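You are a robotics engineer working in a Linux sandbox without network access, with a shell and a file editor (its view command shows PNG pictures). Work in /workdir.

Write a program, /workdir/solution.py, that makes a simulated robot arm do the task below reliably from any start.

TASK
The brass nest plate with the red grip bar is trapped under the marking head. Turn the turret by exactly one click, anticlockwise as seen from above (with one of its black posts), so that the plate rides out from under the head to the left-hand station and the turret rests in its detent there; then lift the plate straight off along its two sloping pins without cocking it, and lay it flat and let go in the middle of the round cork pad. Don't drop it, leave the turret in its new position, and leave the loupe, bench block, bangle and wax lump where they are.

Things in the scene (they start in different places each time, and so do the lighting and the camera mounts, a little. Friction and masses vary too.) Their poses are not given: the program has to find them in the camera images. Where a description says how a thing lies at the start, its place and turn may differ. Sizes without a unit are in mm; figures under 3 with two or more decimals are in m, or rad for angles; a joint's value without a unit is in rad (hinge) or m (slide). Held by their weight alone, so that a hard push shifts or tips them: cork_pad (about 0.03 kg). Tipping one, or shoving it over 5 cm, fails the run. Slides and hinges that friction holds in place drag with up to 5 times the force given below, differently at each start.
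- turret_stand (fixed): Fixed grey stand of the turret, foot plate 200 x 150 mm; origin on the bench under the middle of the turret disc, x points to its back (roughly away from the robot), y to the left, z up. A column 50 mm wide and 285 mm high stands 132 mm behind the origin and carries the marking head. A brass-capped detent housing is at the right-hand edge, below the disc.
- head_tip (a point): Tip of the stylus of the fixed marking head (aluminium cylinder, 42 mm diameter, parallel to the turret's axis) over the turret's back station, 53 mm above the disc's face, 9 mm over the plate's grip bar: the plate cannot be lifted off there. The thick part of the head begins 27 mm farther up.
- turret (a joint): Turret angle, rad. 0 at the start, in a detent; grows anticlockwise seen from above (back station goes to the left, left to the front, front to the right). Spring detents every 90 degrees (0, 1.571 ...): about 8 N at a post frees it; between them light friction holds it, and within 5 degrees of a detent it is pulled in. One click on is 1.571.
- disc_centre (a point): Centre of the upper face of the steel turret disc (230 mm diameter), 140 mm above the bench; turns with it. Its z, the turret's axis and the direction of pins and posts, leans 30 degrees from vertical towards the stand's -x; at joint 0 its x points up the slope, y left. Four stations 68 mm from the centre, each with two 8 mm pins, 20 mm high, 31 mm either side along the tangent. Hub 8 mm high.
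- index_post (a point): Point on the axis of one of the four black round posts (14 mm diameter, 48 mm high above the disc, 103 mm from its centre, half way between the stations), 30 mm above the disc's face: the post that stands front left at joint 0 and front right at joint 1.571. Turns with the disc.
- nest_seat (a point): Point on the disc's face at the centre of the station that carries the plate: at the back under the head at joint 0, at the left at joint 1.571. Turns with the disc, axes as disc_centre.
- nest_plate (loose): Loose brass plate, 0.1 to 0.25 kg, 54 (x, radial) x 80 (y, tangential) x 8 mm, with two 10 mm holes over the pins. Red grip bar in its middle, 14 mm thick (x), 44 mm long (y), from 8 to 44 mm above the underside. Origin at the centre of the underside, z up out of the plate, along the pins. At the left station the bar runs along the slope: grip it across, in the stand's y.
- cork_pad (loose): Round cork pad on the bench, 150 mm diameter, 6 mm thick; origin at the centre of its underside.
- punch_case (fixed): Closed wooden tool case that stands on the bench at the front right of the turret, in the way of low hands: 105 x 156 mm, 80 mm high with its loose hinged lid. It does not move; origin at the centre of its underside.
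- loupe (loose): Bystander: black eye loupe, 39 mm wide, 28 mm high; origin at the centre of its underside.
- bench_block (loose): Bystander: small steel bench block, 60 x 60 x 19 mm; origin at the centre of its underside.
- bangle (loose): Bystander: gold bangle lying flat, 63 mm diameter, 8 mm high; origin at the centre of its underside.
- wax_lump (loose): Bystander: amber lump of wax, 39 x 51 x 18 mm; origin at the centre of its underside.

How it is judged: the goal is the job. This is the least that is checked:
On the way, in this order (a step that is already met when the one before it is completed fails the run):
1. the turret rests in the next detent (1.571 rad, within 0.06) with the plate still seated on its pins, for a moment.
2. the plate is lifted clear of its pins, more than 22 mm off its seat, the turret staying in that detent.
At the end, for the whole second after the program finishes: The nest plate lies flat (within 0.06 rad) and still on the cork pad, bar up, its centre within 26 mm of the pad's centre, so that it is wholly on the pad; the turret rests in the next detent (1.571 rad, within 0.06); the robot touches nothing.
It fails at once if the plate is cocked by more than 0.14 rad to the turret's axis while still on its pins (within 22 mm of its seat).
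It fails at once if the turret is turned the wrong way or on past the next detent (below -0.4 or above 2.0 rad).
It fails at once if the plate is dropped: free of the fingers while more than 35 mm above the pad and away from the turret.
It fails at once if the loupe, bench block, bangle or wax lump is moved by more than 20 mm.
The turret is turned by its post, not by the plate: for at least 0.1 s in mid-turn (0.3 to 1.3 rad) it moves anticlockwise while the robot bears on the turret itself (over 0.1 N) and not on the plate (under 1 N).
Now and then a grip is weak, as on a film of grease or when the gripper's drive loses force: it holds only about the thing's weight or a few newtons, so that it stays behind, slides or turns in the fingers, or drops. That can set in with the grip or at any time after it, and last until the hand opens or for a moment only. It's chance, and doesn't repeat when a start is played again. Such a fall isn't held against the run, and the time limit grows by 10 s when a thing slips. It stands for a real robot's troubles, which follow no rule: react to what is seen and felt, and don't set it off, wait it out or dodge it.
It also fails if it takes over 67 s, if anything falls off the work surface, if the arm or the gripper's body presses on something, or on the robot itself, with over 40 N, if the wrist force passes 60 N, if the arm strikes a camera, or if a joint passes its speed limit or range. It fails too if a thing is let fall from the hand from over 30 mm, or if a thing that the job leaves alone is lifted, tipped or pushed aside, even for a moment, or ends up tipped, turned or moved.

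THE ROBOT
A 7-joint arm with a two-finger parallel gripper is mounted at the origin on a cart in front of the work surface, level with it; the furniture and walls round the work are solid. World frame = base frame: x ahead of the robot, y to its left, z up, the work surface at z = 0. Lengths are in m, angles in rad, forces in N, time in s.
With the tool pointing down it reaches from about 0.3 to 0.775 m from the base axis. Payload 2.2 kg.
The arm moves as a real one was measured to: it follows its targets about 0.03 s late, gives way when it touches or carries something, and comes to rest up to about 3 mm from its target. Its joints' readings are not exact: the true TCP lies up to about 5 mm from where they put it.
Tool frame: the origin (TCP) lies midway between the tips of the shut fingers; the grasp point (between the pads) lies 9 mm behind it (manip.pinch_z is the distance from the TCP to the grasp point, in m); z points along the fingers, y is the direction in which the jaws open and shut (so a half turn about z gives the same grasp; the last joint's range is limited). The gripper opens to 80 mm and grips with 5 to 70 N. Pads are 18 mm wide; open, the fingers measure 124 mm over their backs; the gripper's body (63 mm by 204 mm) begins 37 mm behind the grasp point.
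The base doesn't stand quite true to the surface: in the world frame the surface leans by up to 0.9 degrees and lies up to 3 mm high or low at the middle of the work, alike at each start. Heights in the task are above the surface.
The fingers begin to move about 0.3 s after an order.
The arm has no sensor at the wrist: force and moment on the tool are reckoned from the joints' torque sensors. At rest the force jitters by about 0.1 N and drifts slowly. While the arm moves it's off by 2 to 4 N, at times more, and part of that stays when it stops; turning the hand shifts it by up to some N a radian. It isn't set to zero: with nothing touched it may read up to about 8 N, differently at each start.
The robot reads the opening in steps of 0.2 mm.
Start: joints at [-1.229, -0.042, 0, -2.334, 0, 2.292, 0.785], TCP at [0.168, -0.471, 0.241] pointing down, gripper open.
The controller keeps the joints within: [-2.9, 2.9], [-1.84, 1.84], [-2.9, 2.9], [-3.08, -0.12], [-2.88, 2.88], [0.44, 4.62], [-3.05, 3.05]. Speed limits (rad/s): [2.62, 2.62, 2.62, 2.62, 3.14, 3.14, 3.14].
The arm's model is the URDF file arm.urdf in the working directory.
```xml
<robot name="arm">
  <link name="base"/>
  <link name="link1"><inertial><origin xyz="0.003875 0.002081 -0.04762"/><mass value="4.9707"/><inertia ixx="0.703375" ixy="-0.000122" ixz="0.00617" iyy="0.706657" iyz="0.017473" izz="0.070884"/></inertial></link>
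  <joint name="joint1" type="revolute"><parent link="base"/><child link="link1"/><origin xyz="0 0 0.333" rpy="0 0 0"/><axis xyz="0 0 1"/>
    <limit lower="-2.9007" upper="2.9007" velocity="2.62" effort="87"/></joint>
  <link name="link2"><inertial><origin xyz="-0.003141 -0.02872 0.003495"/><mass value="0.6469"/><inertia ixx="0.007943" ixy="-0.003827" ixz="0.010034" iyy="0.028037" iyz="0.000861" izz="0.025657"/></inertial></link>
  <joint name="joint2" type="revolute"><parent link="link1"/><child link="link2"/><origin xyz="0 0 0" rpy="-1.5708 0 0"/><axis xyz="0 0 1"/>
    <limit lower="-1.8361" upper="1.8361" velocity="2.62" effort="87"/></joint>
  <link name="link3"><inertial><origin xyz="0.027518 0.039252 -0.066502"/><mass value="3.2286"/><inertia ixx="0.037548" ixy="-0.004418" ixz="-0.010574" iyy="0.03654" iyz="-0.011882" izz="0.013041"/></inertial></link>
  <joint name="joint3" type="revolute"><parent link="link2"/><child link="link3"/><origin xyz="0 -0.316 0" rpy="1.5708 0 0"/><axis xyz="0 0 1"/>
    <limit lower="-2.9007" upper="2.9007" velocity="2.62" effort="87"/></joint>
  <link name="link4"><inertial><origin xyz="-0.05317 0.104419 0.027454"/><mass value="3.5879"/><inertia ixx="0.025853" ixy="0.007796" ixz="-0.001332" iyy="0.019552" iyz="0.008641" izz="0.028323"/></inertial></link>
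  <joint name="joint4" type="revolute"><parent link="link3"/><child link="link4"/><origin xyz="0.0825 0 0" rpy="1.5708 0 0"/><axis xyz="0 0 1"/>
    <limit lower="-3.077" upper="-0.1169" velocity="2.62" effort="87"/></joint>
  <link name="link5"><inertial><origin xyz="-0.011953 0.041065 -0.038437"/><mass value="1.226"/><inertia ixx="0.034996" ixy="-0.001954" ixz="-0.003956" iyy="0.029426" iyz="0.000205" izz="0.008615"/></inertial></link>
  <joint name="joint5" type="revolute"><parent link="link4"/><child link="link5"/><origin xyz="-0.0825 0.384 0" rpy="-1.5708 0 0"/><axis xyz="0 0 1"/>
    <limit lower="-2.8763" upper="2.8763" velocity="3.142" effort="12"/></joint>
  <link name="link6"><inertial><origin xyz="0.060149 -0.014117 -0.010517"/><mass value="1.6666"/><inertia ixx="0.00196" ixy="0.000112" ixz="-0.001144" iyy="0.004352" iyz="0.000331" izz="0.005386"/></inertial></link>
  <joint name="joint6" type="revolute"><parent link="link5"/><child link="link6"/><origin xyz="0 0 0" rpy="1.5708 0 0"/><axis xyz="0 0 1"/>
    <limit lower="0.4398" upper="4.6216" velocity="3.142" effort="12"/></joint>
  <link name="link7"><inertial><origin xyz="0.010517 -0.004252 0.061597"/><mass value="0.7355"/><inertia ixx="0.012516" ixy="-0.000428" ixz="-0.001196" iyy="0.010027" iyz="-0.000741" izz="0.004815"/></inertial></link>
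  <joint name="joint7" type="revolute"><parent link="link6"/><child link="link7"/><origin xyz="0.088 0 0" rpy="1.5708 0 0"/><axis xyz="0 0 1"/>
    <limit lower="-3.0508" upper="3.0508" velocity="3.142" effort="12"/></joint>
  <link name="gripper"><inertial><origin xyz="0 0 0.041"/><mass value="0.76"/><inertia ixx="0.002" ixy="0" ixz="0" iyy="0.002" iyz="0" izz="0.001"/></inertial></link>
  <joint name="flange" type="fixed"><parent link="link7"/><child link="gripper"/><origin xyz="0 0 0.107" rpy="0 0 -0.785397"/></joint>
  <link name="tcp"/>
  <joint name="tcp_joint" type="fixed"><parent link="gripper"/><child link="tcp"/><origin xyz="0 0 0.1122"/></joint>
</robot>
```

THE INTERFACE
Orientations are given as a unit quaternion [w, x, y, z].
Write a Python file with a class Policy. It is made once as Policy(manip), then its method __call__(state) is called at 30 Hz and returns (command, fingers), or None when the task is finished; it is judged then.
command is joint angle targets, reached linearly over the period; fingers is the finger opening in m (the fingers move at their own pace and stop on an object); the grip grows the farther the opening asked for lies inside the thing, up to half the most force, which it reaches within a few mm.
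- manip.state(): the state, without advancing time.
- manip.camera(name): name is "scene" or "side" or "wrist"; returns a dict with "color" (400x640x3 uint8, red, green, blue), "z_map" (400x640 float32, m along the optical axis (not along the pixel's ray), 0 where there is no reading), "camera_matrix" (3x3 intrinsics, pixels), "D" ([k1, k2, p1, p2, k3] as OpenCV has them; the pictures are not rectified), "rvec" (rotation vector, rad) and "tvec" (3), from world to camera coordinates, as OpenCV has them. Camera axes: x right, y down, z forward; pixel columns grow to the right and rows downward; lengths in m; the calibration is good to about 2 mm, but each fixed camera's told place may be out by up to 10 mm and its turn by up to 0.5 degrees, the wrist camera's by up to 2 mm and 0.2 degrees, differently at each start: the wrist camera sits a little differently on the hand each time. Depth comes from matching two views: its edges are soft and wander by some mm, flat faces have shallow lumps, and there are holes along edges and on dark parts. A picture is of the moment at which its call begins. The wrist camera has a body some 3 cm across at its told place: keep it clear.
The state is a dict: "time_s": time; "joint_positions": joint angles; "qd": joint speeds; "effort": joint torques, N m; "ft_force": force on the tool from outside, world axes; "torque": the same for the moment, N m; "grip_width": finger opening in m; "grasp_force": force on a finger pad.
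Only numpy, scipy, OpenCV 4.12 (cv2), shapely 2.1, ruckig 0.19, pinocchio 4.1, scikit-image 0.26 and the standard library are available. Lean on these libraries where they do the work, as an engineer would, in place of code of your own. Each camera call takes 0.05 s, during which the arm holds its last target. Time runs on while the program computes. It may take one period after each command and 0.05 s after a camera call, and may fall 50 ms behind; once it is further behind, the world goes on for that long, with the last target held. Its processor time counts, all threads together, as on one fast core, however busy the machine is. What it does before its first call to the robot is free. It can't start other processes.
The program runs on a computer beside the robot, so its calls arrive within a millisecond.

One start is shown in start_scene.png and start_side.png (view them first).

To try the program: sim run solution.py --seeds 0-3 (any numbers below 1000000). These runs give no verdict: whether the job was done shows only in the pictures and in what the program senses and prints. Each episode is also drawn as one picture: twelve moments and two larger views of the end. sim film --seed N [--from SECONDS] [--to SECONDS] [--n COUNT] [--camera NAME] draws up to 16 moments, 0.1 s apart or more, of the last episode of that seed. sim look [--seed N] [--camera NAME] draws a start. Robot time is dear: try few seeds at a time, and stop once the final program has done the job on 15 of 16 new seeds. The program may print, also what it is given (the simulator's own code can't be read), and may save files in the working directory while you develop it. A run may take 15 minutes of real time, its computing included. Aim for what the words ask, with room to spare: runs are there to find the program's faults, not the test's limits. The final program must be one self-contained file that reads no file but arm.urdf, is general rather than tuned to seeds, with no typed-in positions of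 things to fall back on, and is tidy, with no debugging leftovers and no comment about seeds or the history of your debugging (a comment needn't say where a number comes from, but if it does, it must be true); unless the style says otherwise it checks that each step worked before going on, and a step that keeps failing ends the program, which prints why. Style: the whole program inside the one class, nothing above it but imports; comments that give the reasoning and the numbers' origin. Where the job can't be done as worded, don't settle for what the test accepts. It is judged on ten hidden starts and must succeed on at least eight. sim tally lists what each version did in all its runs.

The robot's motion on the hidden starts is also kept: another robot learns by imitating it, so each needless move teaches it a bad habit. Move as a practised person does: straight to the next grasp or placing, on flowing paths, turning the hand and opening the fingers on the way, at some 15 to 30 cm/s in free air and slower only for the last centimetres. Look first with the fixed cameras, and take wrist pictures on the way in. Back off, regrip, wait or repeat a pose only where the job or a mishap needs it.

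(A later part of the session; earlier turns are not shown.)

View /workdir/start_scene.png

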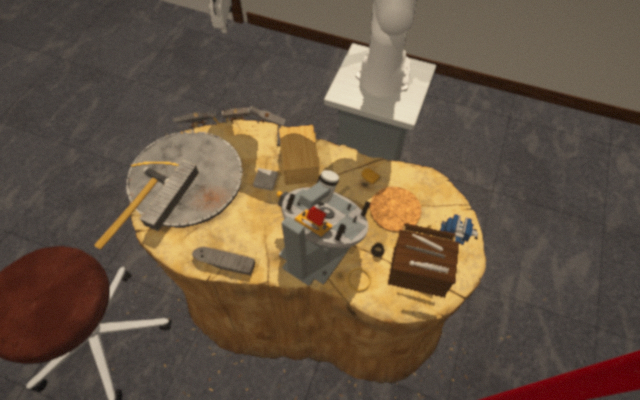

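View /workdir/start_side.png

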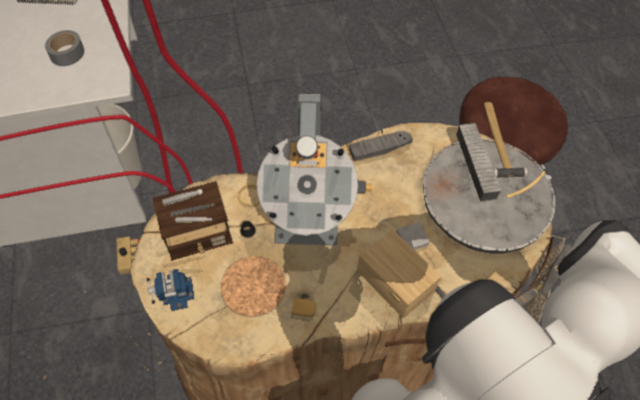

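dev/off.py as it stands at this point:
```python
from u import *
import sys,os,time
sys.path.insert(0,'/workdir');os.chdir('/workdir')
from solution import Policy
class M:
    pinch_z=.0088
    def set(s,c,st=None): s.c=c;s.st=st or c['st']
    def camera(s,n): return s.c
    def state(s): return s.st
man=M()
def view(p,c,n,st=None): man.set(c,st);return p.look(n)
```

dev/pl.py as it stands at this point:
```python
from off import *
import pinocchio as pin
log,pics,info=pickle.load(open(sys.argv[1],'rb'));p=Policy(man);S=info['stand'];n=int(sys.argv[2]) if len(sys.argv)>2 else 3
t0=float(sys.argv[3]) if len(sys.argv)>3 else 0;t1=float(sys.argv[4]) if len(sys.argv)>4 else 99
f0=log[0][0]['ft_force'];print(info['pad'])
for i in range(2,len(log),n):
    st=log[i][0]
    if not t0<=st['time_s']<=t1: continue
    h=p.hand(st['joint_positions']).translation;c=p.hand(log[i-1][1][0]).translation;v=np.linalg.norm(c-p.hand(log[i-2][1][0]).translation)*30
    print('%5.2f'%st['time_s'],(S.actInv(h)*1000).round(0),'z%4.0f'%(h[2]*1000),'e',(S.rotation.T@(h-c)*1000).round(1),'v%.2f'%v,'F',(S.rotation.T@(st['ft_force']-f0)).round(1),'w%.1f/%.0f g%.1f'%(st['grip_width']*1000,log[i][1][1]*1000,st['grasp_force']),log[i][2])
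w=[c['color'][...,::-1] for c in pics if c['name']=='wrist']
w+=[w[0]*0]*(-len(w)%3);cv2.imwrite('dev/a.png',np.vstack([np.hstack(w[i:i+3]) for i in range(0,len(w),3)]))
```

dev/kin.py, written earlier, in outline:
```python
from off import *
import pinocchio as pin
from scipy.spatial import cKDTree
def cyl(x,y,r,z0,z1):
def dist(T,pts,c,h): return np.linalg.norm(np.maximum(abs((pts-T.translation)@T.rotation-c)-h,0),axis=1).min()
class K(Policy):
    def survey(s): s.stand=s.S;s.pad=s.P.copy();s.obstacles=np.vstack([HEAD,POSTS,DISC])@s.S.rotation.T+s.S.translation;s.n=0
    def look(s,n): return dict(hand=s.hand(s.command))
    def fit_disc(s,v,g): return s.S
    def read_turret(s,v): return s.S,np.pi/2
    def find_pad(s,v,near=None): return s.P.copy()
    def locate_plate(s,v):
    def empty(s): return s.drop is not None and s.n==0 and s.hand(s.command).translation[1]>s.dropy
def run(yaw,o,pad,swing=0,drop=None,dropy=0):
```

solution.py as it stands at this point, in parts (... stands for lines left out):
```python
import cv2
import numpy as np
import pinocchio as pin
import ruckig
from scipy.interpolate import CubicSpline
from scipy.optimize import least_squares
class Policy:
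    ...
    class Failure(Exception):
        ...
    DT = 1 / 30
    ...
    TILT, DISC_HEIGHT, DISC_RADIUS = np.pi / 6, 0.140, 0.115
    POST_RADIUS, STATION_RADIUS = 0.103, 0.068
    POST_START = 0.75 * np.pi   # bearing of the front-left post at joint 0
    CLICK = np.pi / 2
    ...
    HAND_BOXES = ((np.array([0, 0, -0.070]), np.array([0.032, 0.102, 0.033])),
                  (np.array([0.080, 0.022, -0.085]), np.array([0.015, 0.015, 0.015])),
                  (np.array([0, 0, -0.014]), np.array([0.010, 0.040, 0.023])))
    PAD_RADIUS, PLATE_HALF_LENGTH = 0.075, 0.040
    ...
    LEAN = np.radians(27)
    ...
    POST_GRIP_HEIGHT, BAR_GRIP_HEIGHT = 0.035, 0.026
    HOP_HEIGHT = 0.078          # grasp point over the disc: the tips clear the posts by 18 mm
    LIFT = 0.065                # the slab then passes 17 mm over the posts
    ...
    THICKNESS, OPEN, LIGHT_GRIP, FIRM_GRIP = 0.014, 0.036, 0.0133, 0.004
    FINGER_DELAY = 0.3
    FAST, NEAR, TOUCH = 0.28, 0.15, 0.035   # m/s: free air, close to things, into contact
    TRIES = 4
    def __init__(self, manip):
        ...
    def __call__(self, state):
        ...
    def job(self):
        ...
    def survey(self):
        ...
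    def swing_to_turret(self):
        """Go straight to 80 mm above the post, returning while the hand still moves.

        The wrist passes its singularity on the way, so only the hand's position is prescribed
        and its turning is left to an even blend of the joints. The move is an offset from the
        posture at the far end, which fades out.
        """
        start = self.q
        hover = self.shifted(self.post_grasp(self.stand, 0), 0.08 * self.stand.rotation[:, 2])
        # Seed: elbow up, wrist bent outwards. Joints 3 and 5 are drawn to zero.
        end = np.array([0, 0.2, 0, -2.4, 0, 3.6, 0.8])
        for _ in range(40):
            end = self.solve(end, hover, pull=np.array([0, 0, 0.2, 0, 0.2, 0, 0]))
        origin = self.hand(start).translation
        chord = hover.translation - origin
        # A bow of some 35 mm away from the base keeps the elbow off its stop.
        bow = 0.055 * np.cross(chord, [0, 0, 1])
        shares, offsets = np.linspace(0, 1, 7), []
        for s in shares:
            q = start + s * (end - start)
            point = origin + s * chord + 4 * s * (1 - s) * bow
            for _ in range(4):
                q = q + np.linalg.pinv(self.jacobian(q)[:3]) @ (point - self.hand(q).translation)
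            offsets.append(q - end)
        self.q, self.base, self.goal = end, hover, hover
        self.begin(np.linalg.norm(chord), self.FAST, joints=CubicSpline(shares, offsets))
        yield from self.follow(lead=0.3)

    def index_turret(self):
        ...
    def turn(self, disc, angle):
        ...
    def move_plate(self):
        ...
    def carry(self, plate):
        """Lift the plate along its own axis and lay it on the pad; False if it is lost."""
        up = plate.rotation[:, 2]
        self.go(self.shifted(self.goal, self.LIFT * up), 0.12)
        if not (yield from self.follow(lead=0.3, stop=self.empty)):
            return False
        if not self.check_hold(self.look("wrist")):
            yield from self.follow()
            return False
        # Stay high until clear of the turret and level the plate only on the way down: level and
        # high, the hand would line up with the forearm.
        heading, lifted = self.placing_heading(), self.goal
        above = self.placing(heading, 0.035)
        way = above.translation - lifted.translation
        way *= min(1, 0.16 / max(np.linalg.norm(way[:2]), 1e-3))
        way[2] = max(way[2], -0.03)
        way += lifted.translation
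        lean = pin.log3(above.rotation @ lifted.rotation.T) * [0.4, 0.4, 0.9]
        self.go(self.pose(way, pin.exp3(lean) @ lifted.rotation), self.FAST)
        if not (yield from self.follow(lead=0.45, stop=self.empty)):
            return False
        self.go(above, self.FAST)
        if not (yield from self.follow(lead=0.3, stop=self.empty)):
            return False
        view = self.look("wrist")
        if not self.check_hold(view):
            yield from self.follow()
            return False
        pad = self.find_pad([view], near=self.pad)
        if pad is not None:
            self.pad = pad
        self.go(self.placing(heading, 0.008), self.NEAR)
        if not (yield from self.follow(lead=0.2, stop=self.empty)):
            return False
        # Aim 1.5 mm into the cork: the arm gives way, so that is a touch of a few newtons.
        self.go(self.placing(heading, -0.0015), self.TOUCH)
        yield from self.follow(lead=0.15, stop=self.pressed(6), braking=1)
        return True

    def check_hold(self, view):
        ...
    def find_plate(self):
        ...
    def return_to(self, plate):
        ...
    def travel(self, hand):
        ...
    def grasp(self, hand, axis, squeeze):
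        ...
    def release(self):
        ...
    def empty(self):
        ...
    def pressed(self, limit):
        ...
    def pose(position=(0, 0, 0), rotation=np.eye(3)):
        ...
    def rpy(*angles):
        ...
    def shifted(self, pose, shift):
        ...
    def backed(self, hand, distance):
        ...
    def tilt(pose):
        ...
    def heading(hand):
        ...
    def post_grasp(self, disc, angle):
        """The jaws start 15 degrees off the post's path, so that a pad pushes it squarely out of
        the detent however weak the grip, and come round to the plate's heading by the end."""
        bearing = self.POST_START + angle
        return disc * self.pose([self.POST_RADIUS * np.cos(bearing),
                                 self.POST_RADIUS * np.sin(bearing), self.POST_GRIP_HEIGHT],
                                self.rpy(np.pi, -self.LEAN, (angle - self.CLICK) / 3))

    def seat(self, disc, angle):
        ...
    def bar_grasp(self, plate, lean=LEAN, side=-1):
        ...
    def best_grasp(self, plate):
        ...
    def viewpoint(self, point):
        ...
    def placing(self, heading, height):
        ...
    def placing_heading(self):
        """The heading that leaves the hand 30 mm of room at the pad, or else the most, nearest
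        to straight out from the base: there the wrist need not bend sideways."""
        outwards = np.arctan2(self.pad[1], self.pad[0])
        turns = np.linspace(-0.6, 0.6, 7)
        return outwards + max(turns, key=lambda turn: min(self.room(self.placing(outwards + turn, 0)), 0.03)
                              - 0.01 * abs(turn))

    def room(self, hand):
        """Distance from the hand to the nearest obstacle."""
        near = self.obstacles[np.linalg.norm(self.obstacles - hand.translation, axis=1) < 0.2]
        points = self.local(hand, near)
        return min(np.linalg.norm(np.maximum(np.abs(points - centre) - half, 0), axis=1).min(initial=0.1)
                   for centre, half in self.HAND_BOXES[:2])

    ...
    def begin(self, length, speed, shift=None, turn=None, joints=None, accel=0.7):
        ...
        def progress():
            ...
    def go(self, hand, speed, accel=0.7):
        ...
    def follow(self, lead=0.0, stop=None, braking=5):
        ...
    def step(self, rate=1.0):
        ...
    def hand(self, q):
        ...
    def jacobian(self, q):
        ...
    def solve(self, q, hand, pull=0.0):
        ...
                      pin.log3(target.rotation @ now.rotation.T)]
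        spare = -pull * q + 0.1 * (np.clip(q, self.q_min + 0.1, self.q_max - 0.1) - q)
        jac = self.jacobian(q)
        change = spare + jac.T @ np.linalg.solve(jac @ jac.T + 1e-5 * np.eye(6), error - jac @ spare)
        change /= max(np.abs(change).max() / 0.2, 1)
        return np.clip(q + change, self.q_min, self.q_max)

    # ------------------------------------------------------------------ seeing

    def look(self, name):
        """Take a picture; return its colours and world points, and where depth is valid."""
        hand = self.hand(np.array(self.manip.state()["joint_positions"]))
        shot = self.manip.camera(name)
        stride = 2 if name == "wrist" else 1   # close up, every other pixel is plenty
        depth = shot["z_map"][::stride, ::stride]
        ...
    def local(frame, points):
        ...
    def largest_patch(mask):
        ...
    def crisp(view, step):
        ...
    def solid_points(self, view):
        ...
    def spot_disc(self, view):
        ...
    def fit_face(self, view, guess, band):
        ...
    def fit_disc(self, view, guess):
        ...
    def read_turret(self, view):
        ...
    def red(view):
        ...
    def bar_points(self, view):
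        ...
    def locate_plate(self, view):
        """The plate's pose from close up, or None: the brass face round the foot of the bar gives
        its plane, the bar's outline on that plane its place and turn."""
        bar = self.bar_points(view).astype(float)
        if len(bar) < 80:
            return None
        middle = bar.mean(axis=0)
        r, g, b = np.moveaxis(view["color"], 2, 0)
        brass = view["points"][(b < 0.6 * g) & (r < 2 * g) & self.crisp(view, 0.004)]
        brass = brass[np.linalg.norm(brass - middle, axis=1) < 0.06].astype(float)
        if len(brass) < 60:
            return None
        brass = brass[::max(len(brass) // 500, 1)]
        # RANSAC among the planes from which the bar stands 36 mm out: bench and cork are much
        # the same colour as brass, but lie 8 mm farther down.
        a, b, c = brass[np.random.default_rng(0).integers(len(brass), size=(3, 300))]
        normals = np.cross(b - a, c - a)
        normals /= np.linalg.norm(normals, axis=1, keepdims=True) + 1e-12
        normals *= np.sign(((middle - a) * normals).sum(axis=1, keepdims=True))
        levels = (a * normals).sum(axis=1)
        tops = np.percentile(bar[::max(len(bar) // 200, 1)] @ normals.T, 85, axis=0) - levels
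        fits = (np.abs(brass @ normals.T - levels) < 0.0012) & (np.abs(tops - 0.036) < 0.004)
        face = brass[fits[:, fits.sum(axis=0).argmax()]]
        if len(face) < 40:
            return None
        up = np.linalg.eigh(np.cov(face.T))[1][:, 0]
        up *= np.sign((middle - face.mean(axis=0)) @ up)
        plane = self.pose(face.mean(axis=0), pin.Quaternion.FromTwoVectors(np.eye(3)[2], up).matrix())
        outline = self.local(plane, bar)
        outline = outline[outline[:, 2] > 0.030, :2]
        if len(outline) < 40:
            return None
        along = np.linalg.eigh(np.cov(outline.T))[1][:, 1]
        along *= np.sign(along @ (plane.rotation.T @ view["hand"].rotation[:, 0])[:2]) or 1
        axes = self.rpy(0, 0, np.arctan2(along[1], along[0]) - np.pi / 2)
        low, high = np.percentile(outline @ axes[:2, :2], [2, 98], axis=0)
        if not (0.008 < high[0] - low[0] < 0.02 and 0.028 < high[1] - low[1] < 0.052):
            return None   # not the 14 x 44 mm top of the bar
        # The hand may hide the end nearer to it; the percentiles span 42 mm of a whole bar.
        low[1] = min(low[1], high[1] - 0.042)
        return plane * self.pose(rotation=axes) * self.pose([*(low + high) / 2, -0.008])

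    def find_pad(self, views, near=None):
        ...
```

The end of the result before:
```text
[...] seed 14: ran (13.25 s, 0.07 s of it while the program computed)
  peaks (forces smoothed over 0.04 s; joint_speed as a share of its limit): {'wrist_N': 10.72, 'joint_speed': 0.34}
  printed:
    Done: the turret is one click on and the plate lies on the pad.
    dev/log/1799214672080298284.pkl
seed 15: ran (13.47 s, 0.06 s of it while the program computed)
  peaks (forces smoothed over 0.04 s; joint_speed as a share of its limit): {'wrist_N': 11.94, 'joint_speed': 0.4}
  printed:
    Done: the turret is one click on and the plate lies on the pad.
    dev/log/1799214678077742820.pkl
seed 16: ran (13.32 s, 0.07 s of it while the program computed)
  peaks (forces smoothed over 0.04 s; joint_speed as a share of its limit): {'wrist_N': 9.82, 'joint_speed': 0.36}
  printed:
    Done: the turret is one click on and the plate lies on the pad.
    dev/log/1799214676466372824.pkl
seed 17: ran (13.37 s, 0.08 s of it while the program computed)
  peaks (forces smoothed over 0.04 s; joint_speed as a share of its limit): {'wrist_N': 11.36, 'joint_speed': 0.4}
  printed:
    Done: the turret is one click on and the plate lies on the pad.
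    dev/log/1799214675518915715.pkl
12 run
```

```bash
cd /workdir; sed -i 's/span 42 mm of/span 40 mm of/; s/high\[1\] - 0.042/high[1] - 0.040/' solution.py; cat > dev/sum.py <<'E'
from off import *
import pinocchio as pin
for fn in sorted(glob.glob('dev/log/*'))[-int(sys.argv[1]):]:
    log,pics,info=pickle.load(open(fn,'rb'));p=Policy(man);S=p.stand=info['stand'];p.pad=info['pad']
    g=[st['grasp_force'] for st,r,n in log if 'carry' in n][2:] or [0];gt=[st['grasp_force'] for st,r,n in log if '/turn' in n][2:]
    w=[c for c in pics if c['name']=='wrist'];o=[]
    for c in w[2:-1]:
        v=view(p,c,'wrist');pl=p.locate_plate(v)
        o.append('none' if pl is None else 'z%.0f l%.0f'%(pl.actInv(v['hand'].translation)[2]*1000,np.degrees(np.arccos(-pl.rotation[:,2]@v['hand'].rotation[:,2]))))
    a=p.read_turret(view(p,w[1],'wrist'))[1];v=view(p,w[-1],'wrist');pl=p.locate_plate(v);pad=p.find_pad([v],near=p.pad)
    print(fn[-10:-4],'T%.1f'%log[-1][0]['time_s'],S.translation.round(3),'yaw%.0f'%np.degrees(pin.rpy.matrixToRpy(S.rotation)[2]),p.pad.round(3),'g %.0f %.0f'%(min(gt),min(g)),'ang %.3f'%a,o,None if pl is None else (((pl.translation-(pad if pad is not None else p.pad))*1000).round(0),round(p.tilt(pl),3)),'room %.0f'%0)
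E
python dev/sum.py 16
```

```text
236517 T12.0 [0.626 0.005 0.139] yaw-9 [0.456 0.126 0.005] g 16 35 ang 1.576 ['z25 l27', 'z26 l27'] (array([-4.,  0., -0.]), np.float64(0.001)) room 0
557165 T12.2 [0.612 0.032 0.138] yaw-14 [0.42  0.235 0.004] g 16 35 ang 1.570 ['z26 l27', 'z26 l27'] (array([-3., -2., -0.]), np.float64(0.003)) room 0
289192 T12.0 [ 0.599 -0.021  0.137] yaw-14 [0.449 0.16  0.005] g 14 35 ang 1.571 ['z26 l27', 'z26 l27'] (array([-3., -0., -0.]), np.float64(0.003)) room 0
356609 T11.9 [0.602 0.015 0.14 ] yaw-0 [0.418 0.202 0.006] g 16 18 ang 1.573 ['z26 l27', 'z26 l27'] (array([-6., -0., -0.]), np.float64(0.003)) room 0
490574 T12.0 [0.611 0.008 0.141] yaw-6 [0.455 0.213 0.008] g 15 35 ang 1.569 ['z26 l27', 'z26 l27'] (array([-0.,  0., -0.]), np.float64(0.002)) room 0
557686 T12.1 [0.605 0.045 0.139] yaw-11 [0.465 0.215 0.006] g 15 35 ang 1.571 ['z25 l27', 'z25 l27'] (array([-3.,  2., -0.]), np.float64(0.001)) room 0
972171 T11.9 [0.639 0.018 0.14 ] yaw5 [0.475 0.178 0.007] g 15 35 ang 1.575 ['z26 l27', 'z26 l27'] (array([-1.,  1., -0.]), np.float64(0.003)) room 0
714385 T12.0 [0.634 0.021 0.14 ] yaw6 [0.421 0.231 0.006] g 15 35 ang 1.570 ['z26 l27', 'z26 l27'] (array([-0.,  2., -0.]), np.float64(0.003)) room 0
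334608 T12.0 [ 0.633 -0.022  0.138] yaw-13 [0.46  0.14  0.004] g 16 35 ang 1.572 ['z26 l27', 'z26 l27'] (array([-3.,  0., -0.]), np.float64(0.003)) room 0
870491 T12.2 [0.627 0.023 0.138] yaw-16 [0.471 0.243 0.006] g 14 35 ang 1.577 ['z26 l27', 'z26 l27'] (array([-2.,  1., -0.]), np.float64(0.003)) room 0
841825 T11.9 [0.526 0.054 0.14 ] yaw-12 [0.443 0.249 0.007] g 15 35 ang 1.573 ['z26 l27', 'z26 l27'] (array([-1.,  1., -1.]), np.float64(0.008)) room 0
494997 T12.0 [0.606 0.034 0.141] yaw-10 [0.432 0.221 0.008] g 14 35 ang 1.573 ['z26 l27', 'z28 l31'] (array([-2., -2., -0.]), np.float64(0.003)) room 0
298284 T11.9 [0.627 0.004 0.14 ] yaw8 [0.454 0.219 0.006] g 15 35 ang 1.571 ['z26 l27', 'z26 l27'] (array([ 1.,  1., -0.]), np.float64(0.003)) room 0
915715 T12.0 [0.571 0.059 0.141] yaw-6 [0.436 0.239 0.007] g 16 35 ang 1.568 ['z26 l27', 'z26 l27'] (array([-0.,  1., -0.]), np.float64(0.0)) room 0
372824 T11.9 [ 0.633 -0.003  0.139] yaw-7 [0.433 0.172 0.006] g 15 35 ang 1.571 ['z26 l27', 'z26 l27'] (array([-0., -0., -0.]), np.float64(0.002)) room 0
742820 T12.1 [0.565 0.088 0.14 ] yaw-16 [0.412 0.235 0.006] g 15 35 ang 1.570 ['z25 l27', 'z25 l27'] (array([-2.,  4., -0.]), np.float64(0.006)) room 0
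```

```bash
cd /workdir; python dev/pl.py dev/log/*494997.pkl 2 8.1 11.3| sed 's/index_turret.//;s/move_plate.//'; python - <<'E'
import pickle,glob,numpy as np
for f in sorted(glob.glob('dev/log/*'))[-12:]:
    log=pickle.load(open(f,'rb'))[0];Q=np.array([r[0] for _,r,_ in log]);i=Q[:,3].argmin();print(Q[i].round(2),log[i][2],Q[:,5].max().round(2))
E
cat > dev/kin2.py <<'E'
from kin import *
import solution;solution.print=lambda *a:None if 'Done' in a[0] else print(*a)
for yaw in(-.35,0,.3):
    for o,pad in(([.5,.05],[.42,.25]),([.5,-.05],[.38,.16]),([.54,.1],[.4,.26]),([.54,0],[.36,.14]),([.67,.05],[.48,.2]),([.66,-.06],[.48,.12])): run(yaw,o,pad)
E
python dev/kin2.py | sed 's/carry(0, 68, ..)//'
```

```text
[0.4325 0.2205 0.0081]
 8.14 [ 0. 66. 25.] z 163 e [-0.5 -0.4 -0.4] v0.00 F [-3.2 -1.7  0.3] w13.8/4 g35.0 carry/follow
 8.21 [ 0. 66. 25.] z 163 e [-0.5 -0.4 -0.6] v0.01 F [-3.1 -1.7  0.4] w13.8/4 g35.0 carry/follow
 8.28 [ 0. 66. 26.] z 163 e [-0.4 -0.4 -2.2] v0.03 F [-3.1 -1.  -2.9] w13.8/4 g35.0 carry/follow
 8.34 [ 0. 66. 27.] z 164 e [-0.4 -0.5 -5.7] v0.08 F [-2.9 -1.  -4.8] w13.8/4 g35.0 carry/follow
 8.41 [ 1. 66. 31.] z 168 e [-0.1 -0.5 -8.3] v0.11 F [-2.  -1.3 -6. ] w13.8/4 g35.0 carry/follow
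 8.47 [ 1. 66. 39.] z 175 e [ 0.3 -0.6 -8. ] v0.12 F [-1.9 -0.9 -5.3] w13.8/4 g35.0 carry/follow
 8.54 [ 1. 67. 49.] z 184 e [ 0.4 -0.1 -6. ] v0.12 F [-1.4 -2.2 -3.9] w13.8/4 g35.0 carry/follow
 8.61 [ 1. 67. 59.] z 192 e [ 0.4  0.7 -4.4] v0.12 F [-3.1 -1.1 -4. ] w13.8/4 g35.0 carry/follow
 8.68 [ 1. 67. 67.] z 199 e [ 0.3  0.8 -4.2] v0.12 F [-2.2 -2.3 -3.9] w13.8/4 g35.0 carry/follow
 8.79 [ 0. 67. 77.] z 208 e [-0.3  0.5 -2. ] v0.12 F [-1.4 -2.7 -2.6] w13.8/4 g35.0 carry/follow
 8.86 [ 0. 67. 80.] z 210 e [-0.  -0.3 -5.5] v0.10 F [-2.5 -2.2 -4.3] w13.8/4 g35.0 carry/follow
 8.93 [-1. 67. 85.] z 214 e [ 1.7 -1.2 -5.4] v0.08 F [-1.9 -2.5 -4.5] w13.8/4 g35.0 carry/follow
 8.99 [-4. 70. 90.] z 217 e [ 3.7 -1.4 -3.4] v0.11 F [-0.6 -2.7 -3.9] w13.8/4 g35.0 carry/follow
 9.06 [-10.  74.  94.] z 217 e [ 4.9 -0.8 -2.5] v0.15 F [-0.4 -1.5 -4.2] w13.8/4 g35.0 carry/follow
 9.12 [-20.  80.  96.] z 214 e [ 5.5 -0.6 -3.4] v0.20 F [-0.9 -2.6 -3.7] w13.8/4 g35.0 carry/follow
 9.19 [-33.  87.  99.] z 210 e [ 5.8 -1.  -5.1] v0.24 F [-2.7 -2.7 -5. ] w13.8/4 g35.0 carry/follow
 9.26 [-48.  94. 102.] z 206 e [ 5.8 -1.3 -6.1] v0.27 F [-1.5 -2.9 -4.6] w13.8/4 g35.0 carry/follow
 9.32 [-64. 103. 108.] z 203 e [ 5.4 -1.3 -5.6] v0.28 F [-2.  -3.7 -5.6] w13.8/4 g35.0 carry/follow
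 9.39 [-80. 111. 114.] z 200 e [ 4.7 -1.3 -4.3] v0.28 F [-2.1 -3.  -4.9] w13.8/4 g35.0 carry/follow
 9.46 [-96. 119. 120.] z 197 e [ 3.7 -1.3 -3.2] v0.25 F [-0.6 -2.7 -3.1] w13.8/4 g35.0 carry/follow
 9.53 [-110.  126.  125.] z 194 e [ 2.3 -1.3 -2.4] v0.21 F [-0.2 -3.7 -3.3] w13.8/4 g35.0 carry/follow
 9.59 [-122.  131.  128.] z 191 e [ 1.5 -1.4 -1.2] v0.18 F [-0.9 -2.8 -3.7] w13.8/4 g35.0 carry/follow
 9.66 [-132.  135.  129.] z 187 e [ 1.5 -1.7  0.4] v0.16 F [ 1.4 -3.2 -3.1] w13.8/4 g35.0 carry/follow
 9.72 [-142.  138.  126.] z 180 e [ 1.4 -1.9  2.3] v0.17 F [ 1.7 -3.2 -3.4] w13.8/4 g35.0 carry/follow
 9.79 [-151.  140.  121.] z 170 e [ 1.1 -2.2  4.5] v0.18 F [ 1.4 -3.8 -2.2] w13.8/4 g35.0 carry/follow
 9.86 [-161.  140.  112.] z 158 e [ 0.8 -2.9  6.1] v0.22 F [ 1.1 -2.3 -2.4] w13.8/4 g35.0 carry/follow
 9.93 [-171.  141.  100.] z 143 e [ 0.8 -3.4  6.4] v0.24 F [ 2.6 -3.8 -3.1] w13.8/4 g35.0 carry/follow
 9.99 [-182.  143.   87.] z 125 e [ 0.6 -3.3  5.5] v0.25 F [ 1.3 -4.  -2.7] w13.8/4 g35.0 carry/follow
10.06 [-192.  144.   73.] z 108 e [ 0.3 -3.   4.1] v0.24 F [ 0.1 -2.6 -4.1] w13.8/4 g35.0 carry/follow
10.12 [-201.  145.   61.] z  93 e [-0.1 -2.7  2.6] v0.20 F [ 1.2 -3.2 -4.2] w13.8/4 g35.0 carry/follow
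10.19 [-209.  147.   51.] z  81 e [-0.5 -2.5  1.2] v0.15 F [-0.1 -2.7 -4.9] w13.8/4 g35.0 carry/follow
10.31 [-212.  148.   44.] z  73 e [ 1.  -1.5  0.5] v0.11 F [ 2.3 -2.3 -3.5] w13.8/4 g35.0 carry/follow
10.38 [-216.  148.   41.] z  69 e [ 0.9 -2.3  3. ] v0.09 F [ 1.6 -3.1 -2.3] w13.8/4 g35.0 carry/follow
10.44 [-219.  149.   37.] z  64 e [-0.1 -2.6  4.1] v0.09 F [ 1.  -3.  -2.3] w13.8/4 g35.0 carry/follow
10.51 [-220.  151.   31.] z  58 e [ 0.3 -2.   4. ] v0.09 F [ 1.3 -3.7 -3.1] w13.8/4 g35.0 carry/follow
10.57 [-222.  152.   25.] z  52 e [ 0.2 -1.5  2.8] v0.08 F [ 2.7 -3.7 -3.6] w13.8/4 g35.0 carry/follow
10.64 [-224.  153.   19.] z  45 e [-1.4 -1.5  0.6] v0.06 F [ 1.9 -3.9 -5.1] w13.8/4 g35.0 carry/follow
10.71 [-227.  154.   14.] z  40 e [-2.4 -1.3 -1. ] v0.04 F [ 1.3 -3.7 -5.1] w13.8/4 g35.0 carry/follow
10.78 [-228.  154.   12.] z  38 e [-2.2 -1.  -1.1] v0.04 F [ 0.9 -3.2 -5.6] w13.8/4 g35.0 carry/follow
10.84 [-228.  154.   11.] z  37 e [-1.  -0.8  0.2] v0.04 F [ 1.7 -3.  -5. ] w13.8/4 g35.0 carry/follow
10.91 [-228.  154.   10.] z  36 e [-0.4 -0.6  1.3] v0.03 F [ 2.5 -2.7 -4.7] w13.8/36 g35.0 release
10.97 [-228.  154.    9.] z  35 e [-0.3 -0.5  1.2] v0.01 F [ 3.2 -2.9 -1.5] w13.8/36 g35.0 release
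11.04 [-228.  154.    9.] z  35 e [-0.2 -0.4  1. ] v0.00 F [ 2.7 -2.9 -1.5] w13.8/36 g35.0 release
11.11 [-228.  154.    9.] z  35 e [-0.2 -0.4  1. ] v0.00 F [ 2.9 -3.4  0.1] w13.8/36 g35.0 release
11.18 [-228.  154.    9.] z  35 e [-0.2 -0.4  1. ] v0.00 F [ 2.9 -3.3 -0.1] w13.8/36 g35.0 release
11.24 [-229.  154.    9.] z  35 e [-0.3 -0.4  0.8] v0.00 F [ 2.5 -2.4 -2.9] w17.2/36 g0.0 release
[-0.23 -0.27 -0.01 -2.91  0.76  3.23  0.77] swing_to_turret/follow 4.21
[-0.34 -0.32  0.11 -2.94  0.84  3.2   0.7 ] swing_to_turret/follow 4.21
[-0.11 -0.23 -0.09 -2.92  0.53  3.3   0.89] swing_to_turret/follow 4.18
[-0.15 -0.22 -0.08 -2.93  0.45  3.34  0.92] swing_to_turret/follow 4.19
[-0.35 -0.24  0.04 -2.86  0.77  3.18  0.72] swing_to_turret/follow 4.16
[-0.47 -0.25  0.21 -2.88  0.84  3.21  0.64] swing_to_turret/follow 4.2
[-0.42 -0.48  0.06 -3.05  0.81  3.13  0.77] swing_to_turret/follow 4.36
[-0.27 -0.3   0.07 -2.94  0.84  3.25  0.73] swing_to_turret/follow 4.21
[-0.14 -0.2  -0.07 -2.94  0.4   3.39  0.94] swing_to_turret/follow 4.21
[-0.2  -0.37  0.03 -3.01  0.84  3.28  0.78] swing_to_turret/follow 4.27
[-0.23 -0.22 -0.05 -2.86  0.7   3.21  0.79] swing_to_turret/follow 4.16
[-0.4  -0.37  0.29 -3.02  0.94  3.32  0.68] swing_to_turret/follow 4.3
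y-0.3 [0.5, 0.05] [0.42, 0.25] T11.3 pace1.00 v [1.1 0.9 0.5 0.9 1.  1.3 0.8] q4 -3.05 q6 4.38 q3 0.4 cam 13  body 16 sb 27 fing 52 plate 24
y-0.3 [0.5, -0.05] [0.38, 0.16] T11.1 pace1.00 v [1.1 0.8 0.5 0.8 1.1 1.3 0.5] q4 -3.05 q6 4.43 q3 0.3 cam 13  body 17 sb 23 fing 54 plate 25
y-0.3 [0.54, 0.1] [0.4, 0.26] T11.6 pace1.00 v [0.9 1.  0.6 1.  0.9 1.4 0.8] q4 -3.05 q6 4.45 q3 0.7 cam 13  body 17 sb 40 fing 53 plate 25
Stopped: the path leaves the arm's reach
y-0.3 [0.54, 0] [0.36, 0.14] T9.0 pace1.00 v [1.  0.8 0.4 1.  1.5 1.2 0.6] q4 -3.05 q6 4.32 q3 0.3 cam 13  body 17 sb 34 fing 53 plate 25
y-0.3 [0.67, 0.05] [0.48, 0.2] T11.7 pace1.00 v [0.7 0.9 0.6 1.3 1.  1.3 0.7] q4 -2.86 q6 4.45 q3 0.9 cam 13  body 17 sb 68 fing 54 plate 25
y-0.3 [0.66, -0.06] [0.48, 0.12] T11.4 pace1.00 v [0.7 0.7 0.4 1.  1.3 1.1 0.6] q4 -2.78 q6 4.14 q3 0.3 cam 13  body 17 sb 64 fing 55 plate 25
y0.0 [0.5, 0.05] [0.42, 0.25] T11.2 pace0.90 v [1.3 0.8 0.7 0.8 1.7 1.2 1.5] q4 -3.05 q6 4.49 q3 0.5 cam 13  body 14 sb 28 fing 55 plate 21
Stopped: the path leaves the arm's reach
Traceback (most recent call last):
  File "/workdir/dev/kin2.py", line 4, in <module>
    for o,pad in(([.5,.05],[.42,.25]),([.5,-.05],[.38,.16]),([.54,.1],[.4,.26]),([.54,0],[.36,.14]),([.67,.05],[.48,.2]),([.66,-.06],[.48,.12])): run(yaw,o,pad)
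                                                                                                                                                  ~~~^^^^^^^^^^^
  File "/workdir/dev/kin.py", line 43, in run
    Q=np.array(Q);print('y%.1f'%yaw,o,pad,'T%.1f'%(len(Q)/30),'pace%.2f'%pace,'v',(abs(np.diff(Q,axis=0)).max(0)*30).round(1),'q4 %.2f q6 %.2f q3 %.1f'%(Q[:,3].min(),Q[:,5].max(),abs(Q[:,2]).max()),' '.join('%s %d'%(k,round(v[0]*1000))+(' %s%s'%v[1:] if v[0]<.014 else '') for k,v in cl.items()))
                                                                                   ~~~~~~~~~~~~~~~~~~~~~~~~~~^^^
ValueError: zero-size array to reduction operation maximum which has no identity
```

```bash
cd /workdir; python - <<'E'
s=open('solution.py').read()
def one(a,b):
    global s
    assert s.count(a)==1,a
    s=s.replace(a,b)
def rep(a,b,new):
    global s
    i=s.index(a);j=s.index(b,i);s=s[:i]+new+s[j:]
rep('        start = self.q\n','        origin = self.hand(start)','''        start, rise = self.q, 0.08 * self.stand.rotation[:, 2]
        # A near turret folds the elbow up against its stop. The forearm is steeper there, so the
        # hand can take the post with less lean.
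        for self.post_lean in np.linspace(self.LEAN, 0, 5):
            hover = self.shifted(self.post_grasp(self.stand, 0), rise)
            end = self.posture(hover, self.SEED)
            nearest = [self.shifted(self.post_grasp(self.stand, angle), rise / 2)
                       for angle in (self.CLICK / 2, self.CLICK)]
            if min(end[3], *(self.posture(hand, end)[3] for hand in nearest)) > self.FOLDED:
                break
''')
rep('            for _ in range(4):\n                q = q +','            offsets.append','''            for _ in range(6):
                jac = self.jacobian(q)[:3]
                jac[:, 3] *= q[3] > self.FOLDED
                q = q + np.linalg.pinv(jac) @ (point - self.hand(q).translation)
                q[3] = max(q[3], min(self.FOLDED, end[3]))
''')
one("self.rpy(np.pi, -self.LEAN, (angle","self.rpy(np.pi, -self.post_lean, (angle")
one('''    TRIES = 4
''','''    TRIES = 4
    SEED = np.array([0, 0.2, 0, -2.4, 0, 3.6, 0.8])   # a posture with the wrist bent outwards
    FOLDED = -2.96                                    # joint 4, 0.12 rad short of its stop
''')
one('''    # ------------------------------------------------------------------ seeing
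''','''    def posture(self, hand, q):
        """Joints for `hand`, starting from q, with the two roll joints drawn towards zero."""
        for _ in range(25):
            q = self.solve(q, hand, pull=np.array([0, 0, 0.2, 0, 0.2, 0, 0]))
        return q

    # ------------------------------------------------------------------ seeing
''')
rep('        # Stay high until','        if not (yield from self.follow(lead=0.45, stop=self.empty','''        heading = self.placing_heading()
        above = self.placing(heading, 0.035)
        self.go(self.clear_of_turret(self.goal, above), self.FAST)
''')
one('''    def room(self''','''    def clear_of_turret(self, lifted, above):
        """The corner of the carry: up to 160 mm towards the pad and at most 30 mm down, which
        takes the plate past the front post. As far as the elbow allows, the levelling is left
        for the way down: level and high, the hand would line up with the forearm."""
        shift = above.translation - lifted.translation
        shift *= min(1, 0.16 / max(np.linalg.norm(shift[:2]), 1e-3))
        shift[2] = max(shift[2], -0.03)
        turn = pin.log3(above.rotation @ lifted.rotation.T)
        for share in (0.4, 0.7, 1.0):
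            corner = self.pose(lifted.translation + shift,
                               pin.exp3(turn * [share, share, 0.9]) @ lifted.rotation)
            if self.posture(corner, self.q)[3] > self.FOLDED:
                break
        return corner

    def room(self''')
open('solution.py','w').write(s)
E
sed -i "s/print('y%.1f'%yaw,/print('y%.1f'%yaw,'L%.0f'%np.degrees(p.post_lean),/; s/    Q=np.array(Q);print/    Q=np.array(Q+[q0,q0]*(len(Q)<2));print/" dev/kin.py
python dev/kin2.py | sed 's/carry(0, 68, ..)//';python dev/kin.py | sed 's/carry(0, 68, ..)//' | grep -v '^[ []'
```

```text
y-0.3 L0 [0.5, 0.05] [0.42, 0.25] T11.4 pace0.71 v [1.3 0.9 0.7 0.8 1.7 1.7 1.5] q4 -2.97 q6 4.12 q3 0.4 cam 13  body 16 sb 23 fing 47 plate 24
y-0.3 L0 [0.5, -0.05] [0.38, 0.16] T12.9 pace0.10 v [2.  0.9 2.  0.7 2.2 1.3 2.4] q4 -3.00 q6 4.12 q3 0.7 cam 13  body 17 sb 20 fing 57 plate 26
y-0.3 L27 [0.54, 0.1] [0.4, 0.26] T11.6 pace0.76 v [0.9 1.  0.5 1.  1.7 1.6 0.8] q4 -2.97 q6 4.39 q3 0.5 cam 13  body 17 sb 38 fing 50 plate 25
y-0.3 L27 [0.54, 0] [0.36, 0.14] T13.2 pace0.10 v [2.  0.9 2.  0.8 1.8 1.5 2. ] q4 -2.97 q6 4.32 q3 2.1 cam 13  body 17 sb 34 fing 52 plate 26
y-0.3 L27 [0.67, 0.05] [0.48, 0.2] T11.7 pace1.00 v [0.7 0.9 0.5 1.3 1.3 1.3 0.8] q4 -2.85 q6 4.36 q3 0.7 cam 13  body 17 sb 65 fing 54 plate 25
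y-0.3 L27 [0.66, -0.06] [0.48, 0.12] T11.4 pace1.00 v [0.8 0.7 0.4 1.  1.3 1.1 0.6] q4 -2.77 q6 4.12 q3 0.3 cam 13  body 17 sb 63 fing 55 plate 25
y0.0 L0 [0.5, 0.05] [0.42, 0.25] T11.5 pace0.51 v [1.3 0.8 0.6 0.7 1.8 1.4 1.9] q4 -3.03 q6 4.14 q3 0.4 cam 13  body 14 sb 44 fing 56 plate 21
Stopped: the path leaves the arm's reach
y0.0 L0 [0.5, -0.05] [0.38, 0.16] T0.1 pace1.00 v [0. 0. 0. 0. 0. 0. 0.] q4 -2.33 q6 2.29 q3 0.0 
y0.0 L27 [0.54, 0.1] [0.4, 0.26] T11.5 pace0.71 v [1.4 0.8 0.5 0.8 1.4 1.7 1. ] q4 -2.97 q6 4.34 q3 0.3 cam 13  body 17 sb 59 fing 47 plate 24
y0.0 L0 [0.54, 0] [0.36, 0.14] T11.9 pace0.20 v [1.2 1.3 1.  0.6 2.4 1.5 2.3] q4 -3.04 q6 4.11 q3 0.3 cam 13  body 17 sb 57 fing 60 plate 26
y0.0 L27 [0.67, 0.05] [0.48, 0.2] T11.5 pace1.00 v [0.9 0.7 0.2 0.6 1.  0.9 0.3] q4 -2.84 q6 4.09 q3 0.2 cam 13  body 17 sb 84 fing 57 plate 25
y0.0 L27 [0.66, -0.06] [0.48, 0.12] T11.2 pace1.00 v [0.8 0.6 0.2 0.6 1.  1.  0.2] q4 -2.83 q6 4.13 q3 0.3 cam 13  body 17 sb 89 fing 59 plate 25
Stopped: the path leaves the arm's reach
y0.3 L0 [0.5, 0.05] [0.42, 0.25] T0.1 pace1.00 v [0. 0. 0. 0. 0. 0. 0.] q4 -2.33 q6 2.29 q3 0.0 
Stopped: the path leaves the arm's reach
y0.3 L0 [0.5, -0.05] [0.38, 0.16] T0.1 pace1.00 v [0. 0. 0. 0. 0. 0. 0.] q4 -2.33 q6 2.29 q3 0.0 
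y0.3 L0 [0.54, 0.1] [0.4, 0.26] T12.1 pace0.24 v [2.  0.7 1.9 0.6 1.8 1.3 1.3] q4 -2.96 q6 4.12 q3 1.0 cam 13  body 17 sb 71 fing 61 plate 21
y0.3 L0 [0.54, 0] [0.36, 0.14] T13.1 pace0.21 v [1.8 1.  1.9 0.6 1.7 1.6 1.3] q4 -3.03 q6 4.06 q3 2.2 cam 13  body 17 sb 74 fing 62 plate 25
y0.3 L27 [0.67, 0.05] [0.48, 0.2] T11.4 pace1.00 v [0.7 0.6 0.2 0.5 0.9 0.9 0.3] q4 -2.89 q6 4.11 q3 0.2 cam 13  body 17 sb 114 fing 60 plate 23
y0.3 L27 [0.66, -0.06] [0.48, 0.12] T11.0 pace1.00 v [0.7 0.6 0.2 0.7 1.2 1.  0.4] q4 -2.86 q6 4.09 q3 0.1 cam 13  body 17 sb 123 fing 61 plate 22
y-0.4 L27 [0.59, 0.05] [0.39, 0.24] T11.8 pace0.97 v [0.8 0.9 0.5 1.  1.6 1.4 0.8] q4 -2.96 q6 4.36 q3 0.6 cam 13  body 17 sb 43 fing 54 plate 25
y-0.4 L27 [0.59, 0.05] [0.48, 0.23] T11.5 pace1.00 v [0.8 0.9 0.5 1.  1.  1.4 0.8] q4 -2.96 q6 4.36 q3 0.5 cam 13  body 17 sb 43 fing 54 plate 25
y-0.4 L27 [0.59, 0.05] [0.38, 0.12] T11.7 pace0.67 v [0.8 0.9 0.5 1.2 1.7 1.4 1. ] q4 -3.01 q6 4.36 q3 0.5 cam 13  body 17 sb 43 fing 54 plate 25
y-0.4 L27 [0.64, -0.03] [0.39, 0.24] T11.9 pace0.87 v [0.8 0.7 0.4 0.9 1.6 1.2 0.7] q4 -2.83 q6 4.20 q3 0.5 cam 13  body 17 sb 55 fing 54 plate 25
y-0.4 L27 [0.64, -0.03] [0.45, 0.11] T11.4 pace1.00 v [0.8 0.7 0.4 1.2 1.6 1.2 0.7] q4 -2.82 q6 4.20 q3 0.4 cam 13  body 17 sb 55 fing 54 plate 25
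y-0.4 L27 [0.64, -0.03] [0.48, 0.23] T11.6 pace1.00 v [0.8 0.7 0.5 0.9 1.4 1.2 0.7] q4 -2.82 q6 4.20 q3 0.5 cam 13  body 17 sb 55 fing 54 plate 25
y-0.4 L27 [0.64, -0.03] [0.38, 0.12] T11.6 pace0.83 v [0.8 0.7 0.4 1.3 1.7 1.2 0.8] q4 -3.00 q6 4.20 q3 0.4 cam 13  body 17 sb 55 fing 54 plate 25
y-0.1 L27 [0.59, 0.05] [0.39, 0.24] T11.5 pace1.00 v [1.  0.7 0.3 0.6 1.1 1.1 0.4] q4 -2.97 q6 4.24 q3 0.2 cam 13  body 17 sb 62 fing 56 plate 25
y-0.1 L27 [0.59, 0.05] [0.48, 0.23] T11.3 pace0.99 v [1.  0.7 0.4 0.6 1.6 1.1 1.1] q4 -2.97 q6 4.24 q3 0.2 cam 13  body 17 sb 62 fing 56 plate 23
y-0.1 L27 [0.59, 0.05] [0.38, 0.12] T13.4 pace0.10 v [1.9 0.9 2.  0.7 2.3 1.1 2.4] q4 -2.97 q6 4.24 q3 0.6 cam 13  body 17 sb 62 fing 56 plate 26
y-0.1 L27 [0.64, -0.03] [0.39, 0.24] T11.5 pace1.00 v [0.9 0.7 0.3 0.5 1.3 1.  0.3] q4 -2.85 q6 4.15 q3 0.3 cam 13  body 17 sb 73 fing 58 plate 25
y-0.1 L27 [0.64, -0.03] [0.45, 0.11] T11.3 pace1.00 v [0.9 0.7 0.3 0.7 1.  1.  0.3] q4 -2.86 q6 4.15 q3 0.3 cam 13  body 17 sb 73 fing 58 plate 25
y-0.1 L27 [0.64, -0.03] [0.48, 0.23] T11.3 pace1.00 v [0.9 0.7 0.3 0.5 1.  1.  0.3] q4 -2.85 q6 4.15 q3 0.3 cam 13  body 17 sb 73 fing 58 plate 24
y-0.1 L27 [0.64, -0.03] [0.38, 0.12] T11.3 pace1.00 v [0.9 0.7 0.3 0.7 1.  1.  0.3] q4 -3.01 q6 4.15 q3 0.3 cam 13  body 17 sb 73 fing 58 plate 25
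y0.3 L27 [0.59, 0.05] [0.39, 0.24] T11.3 pace0.90 v [1.  0.8 0.3 0.7 1.  1.6 0.2] q4 -2.97 q6 4.29 q3 0.4 cam 13  body 17 sb 75 fing 65 plate 22
y0.3 L27 [0.59, 0.05] [0.48, 0.23] T11.5 pace0.50 v [1.  0.8 0.8 0.8 1.8 1.6 1.7] q4 -2.97 q6 4.29 q3 0.4 cam 13  body 17 sb 75 fing 65 plate 23
y0.3 L27 [0.59, 0.05] [0.38, 0.12] T11.2 pace0.90 v [1.  1.2 0.8 0.7 1.  1.6 0.5] q4 -3.01 q6 4.29 q3 0.4 cam 13  body 17 sb 75 fing 65 plate 26
y0.3 L27 [0.64, -0.03] [0.39, 0.24] T11.3 pace1.00 v [0.7 0.6 0.2 0.6 1.  1.  0.4] q4 -2.92 q6 4.15 q3 0.2 cam 13  body 17 sb 116 fing 61 plate 22
y0.3 L27 [0.64, -0.03] [0.45, 0.11] T11.0 pace1.00 v [0.6 0.6 0.2 0.7 1.1 1.  0.4] q4 -2.92 q6 4.15 q3 0.2 cam 13  body 17 sb 116 fing 61 plate 24
y0.3 L27 [0.64, -0.03] [0.48, 0.23] T11.1 pace1.00 v [0.6 0.6 0.2 0.6 0.9 1.  0.4] q4 -2.92 q6 4.15 q3 0.2 cam 13  body 17 sb 116 fing 61 plate 24
y0.3 L27 [0.64, -0.03] [0.38, 0.12] T11.1 pace1.00 v [0.6 0.7 0.2 0.8 0.9 1.  0.4] q4 -3.01 q6 4.15 q3 0.2 cam 13  body 17 sb 116 fing 61 plate 24
y-0.1 L27 [0.62, 0] [0.39, 0.24] T11.6 pace0.48 v [1.7 0.7 1.6 0.6 1.8 1.1 1.4] q4 -2.90 q6 4.19 q3 0.4 cam 13  body 17 sb 68 fing 57 plate 15
y-0.1 L27 [0.62, 0] [0.45, 0.11] T12.2 pace0.10 v [2.  0.9 2.  0.6 2.4 1.3 2. ] q4 -2.90 q6 4.19 q3 1.0 cam 6 carry(-189, 92, 33) body 15 sb 68 fing 57 plate 15
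y-0.1 L27 [0.62, 0] [0.39, 0.24] T11.4 pace1.00 v [0.9 0.7 0.3 0.6 1.2 1.  0.3] q4 -2.90 q6 4.21 q3 0.3 cam 13  body 17 sb 68 fing 57 plate 26
y-0.1 L27 [0.62, 0] [0.45, 0.11] T11.2 pace1.00 v [0.9 0.8 0.3 0.7 1.  1.  0.3] q4 -2.90 q6 4.19 q3 0.3 cam 13  body 17 sb 68 fing 57 plate 24
```

```bash
cd /workdir; cat > dev/k5.py <<'E'
from off import *
p=Policy(man);p.q_min[3]=-4;p.q_max[5]=6
for o,yaw in(([.526,.054],-.2),([.52,.05],.2),([.54,0],0),([.5,0],0)):
  S=p.pose([*o,.14],p.rpy(0,-np.pi/6,yaw));print(o,yaw)
  for L in(-15,0,15,27,35):
    p.post_lean=np.radians(L);r=[]
    for a,h in((0,.08),(0,.05),(0,0),(.785,0),(1.57,.043)):
        q=p.SEED
        for i in range(3):q=p.posture(p.shifted(p.post_grasp(S,a),h*S.rotation[:,2]),q)
        r.append(q[[3,5]].round(2))
    q=p.posture(p.posture(p.shifted(p.bar_grasp(p.seat(S,1.57),np.radians(L)),.065*S.rotation[:,2]),p.SEED) is None or p.shifted(p.bar_grasp(p.seat(S,1.57),np.radians(L)),.065*S.rotation[:,2]),q)
    print('  ',L,*r,'bar',q[[3,5]].round(2))
E
python dev/k5.py
```

```text
[0.526, 0.054] -0.2
   -15 [-2.33  4.99] [-2.68  2.9 ] [-2.66  3.1 ] [-2.79  3.13] [-2.85  2.93] bar [-2.49  2.68]
   0 [-2.4   3.66] [-2.42  3.66] [-2.42  3.61] [-2.83  3.52] [-2.85  3.41] bar [-2.18  3.8 ]
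   15 [-2.52  3.88] [-2.52  3.87] [-2.48  3.85] [-2.83  3.91] [-3.    3.89] bar [-2.51  3.7 ]
   27 [-2.52  4.13] [-2.5   4.15] [-2.42  4.18] [-2.77  4.22] [-2.99  4.3 ] bar [-2.61  3.96]
   35 [-2.49  4.33] [-2.45  4.36] [-2.36  4.44] [-2.71  4.47] [-2.94  4.54] bar [-2.62  4.17]
[0.52, 0.05] 0.2
   -15 [-2.89  2.87] [-2.85  2.96] [-2.72  3.03] [-2.83  3.12] [-2.71  2.8 ] bar [-2.57  2.57]
   0 [-3.02  3.25] [-2.97  3.36] [-2.87  3.51] [-2.92  3.59] [-2.65  3.45] bar [-2.39  3.57]
   15 [-3.03  3.73] [-2.99  3.82] [-2.89  3.92] [-2.95  4.09] [-2.9   3.85] bar [-2.88  3.64]
   27 [-3.02  4.1 ] [-2.96  4.16] [-2.84  4.23] [-2.9   4.47] [-2.9   4.21] bar [-2.89  4.03]
   35 [-2.99  4.32] [-2.92  4.37] [-2.79  4.42] [-2.84  4.69] [-2.86  4.45] bar [-2.87  4.29]
[0.54, 0] 0
   -15 [-2.82  2.89] [-2.78  2.97] [-2.68  3.07] [-2.75  3.09] [-2.7   2.81] bar [-2.51  2.62]
   0 [-2.54  3.44] [-2.7   3.37] [-2.78  3.46] [-2.88  3.57] [-2.76  3.38] bar [-2.67  3.12]
   15 [-2.88  3.73] [-2.86  3.78] [-2.78  3.84] [-2.9   4.04] [-2.92  3.85] bar [-2.77  3.63]
   27 [-2.88  4.04] [-2.83  4.08] [-2.73  4.12] [-2.85  4.4 ] [-2.91  4.24] bar [-2.8   3.99]
   35 [-2.85  4.24] [-2.79  4.27] [-2.67  4.32] [-2.8   4.61] [-2.87  4.48] bar [-2.78  4.23]
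[0.5, 0] 0
   -15 [-2.95  2.89] [-2.91  2.99] [-2.77  3.09] [-2.9   3.16] [-2.87  2.93] bar [-2.68  2.76]
   0 [-3.05  3.22] [-3.01  3.34] [-2.89  3.52] [-3.    3.63] [-2.99  3.37] bar [-2.83  3.17]
   15 [-2.99  3.77] [-2.97  3.83] [-2.89  3.9 ] [-3.    4.14] [-3.03  3.91] bar [-2.89  3.66]
   27 [-2.99  4.09] [-2.94  4.13] [-2.84  4.19] [-2.95  4.51] [-3.01  4.32] bar [-2.92  4.05]
   35 [-2.95  4.28] [-2.89  4.33] [-2.77  4.39] [-2.88  4.73] [-2.96  4.57] bar [-2.9   4.31]
```

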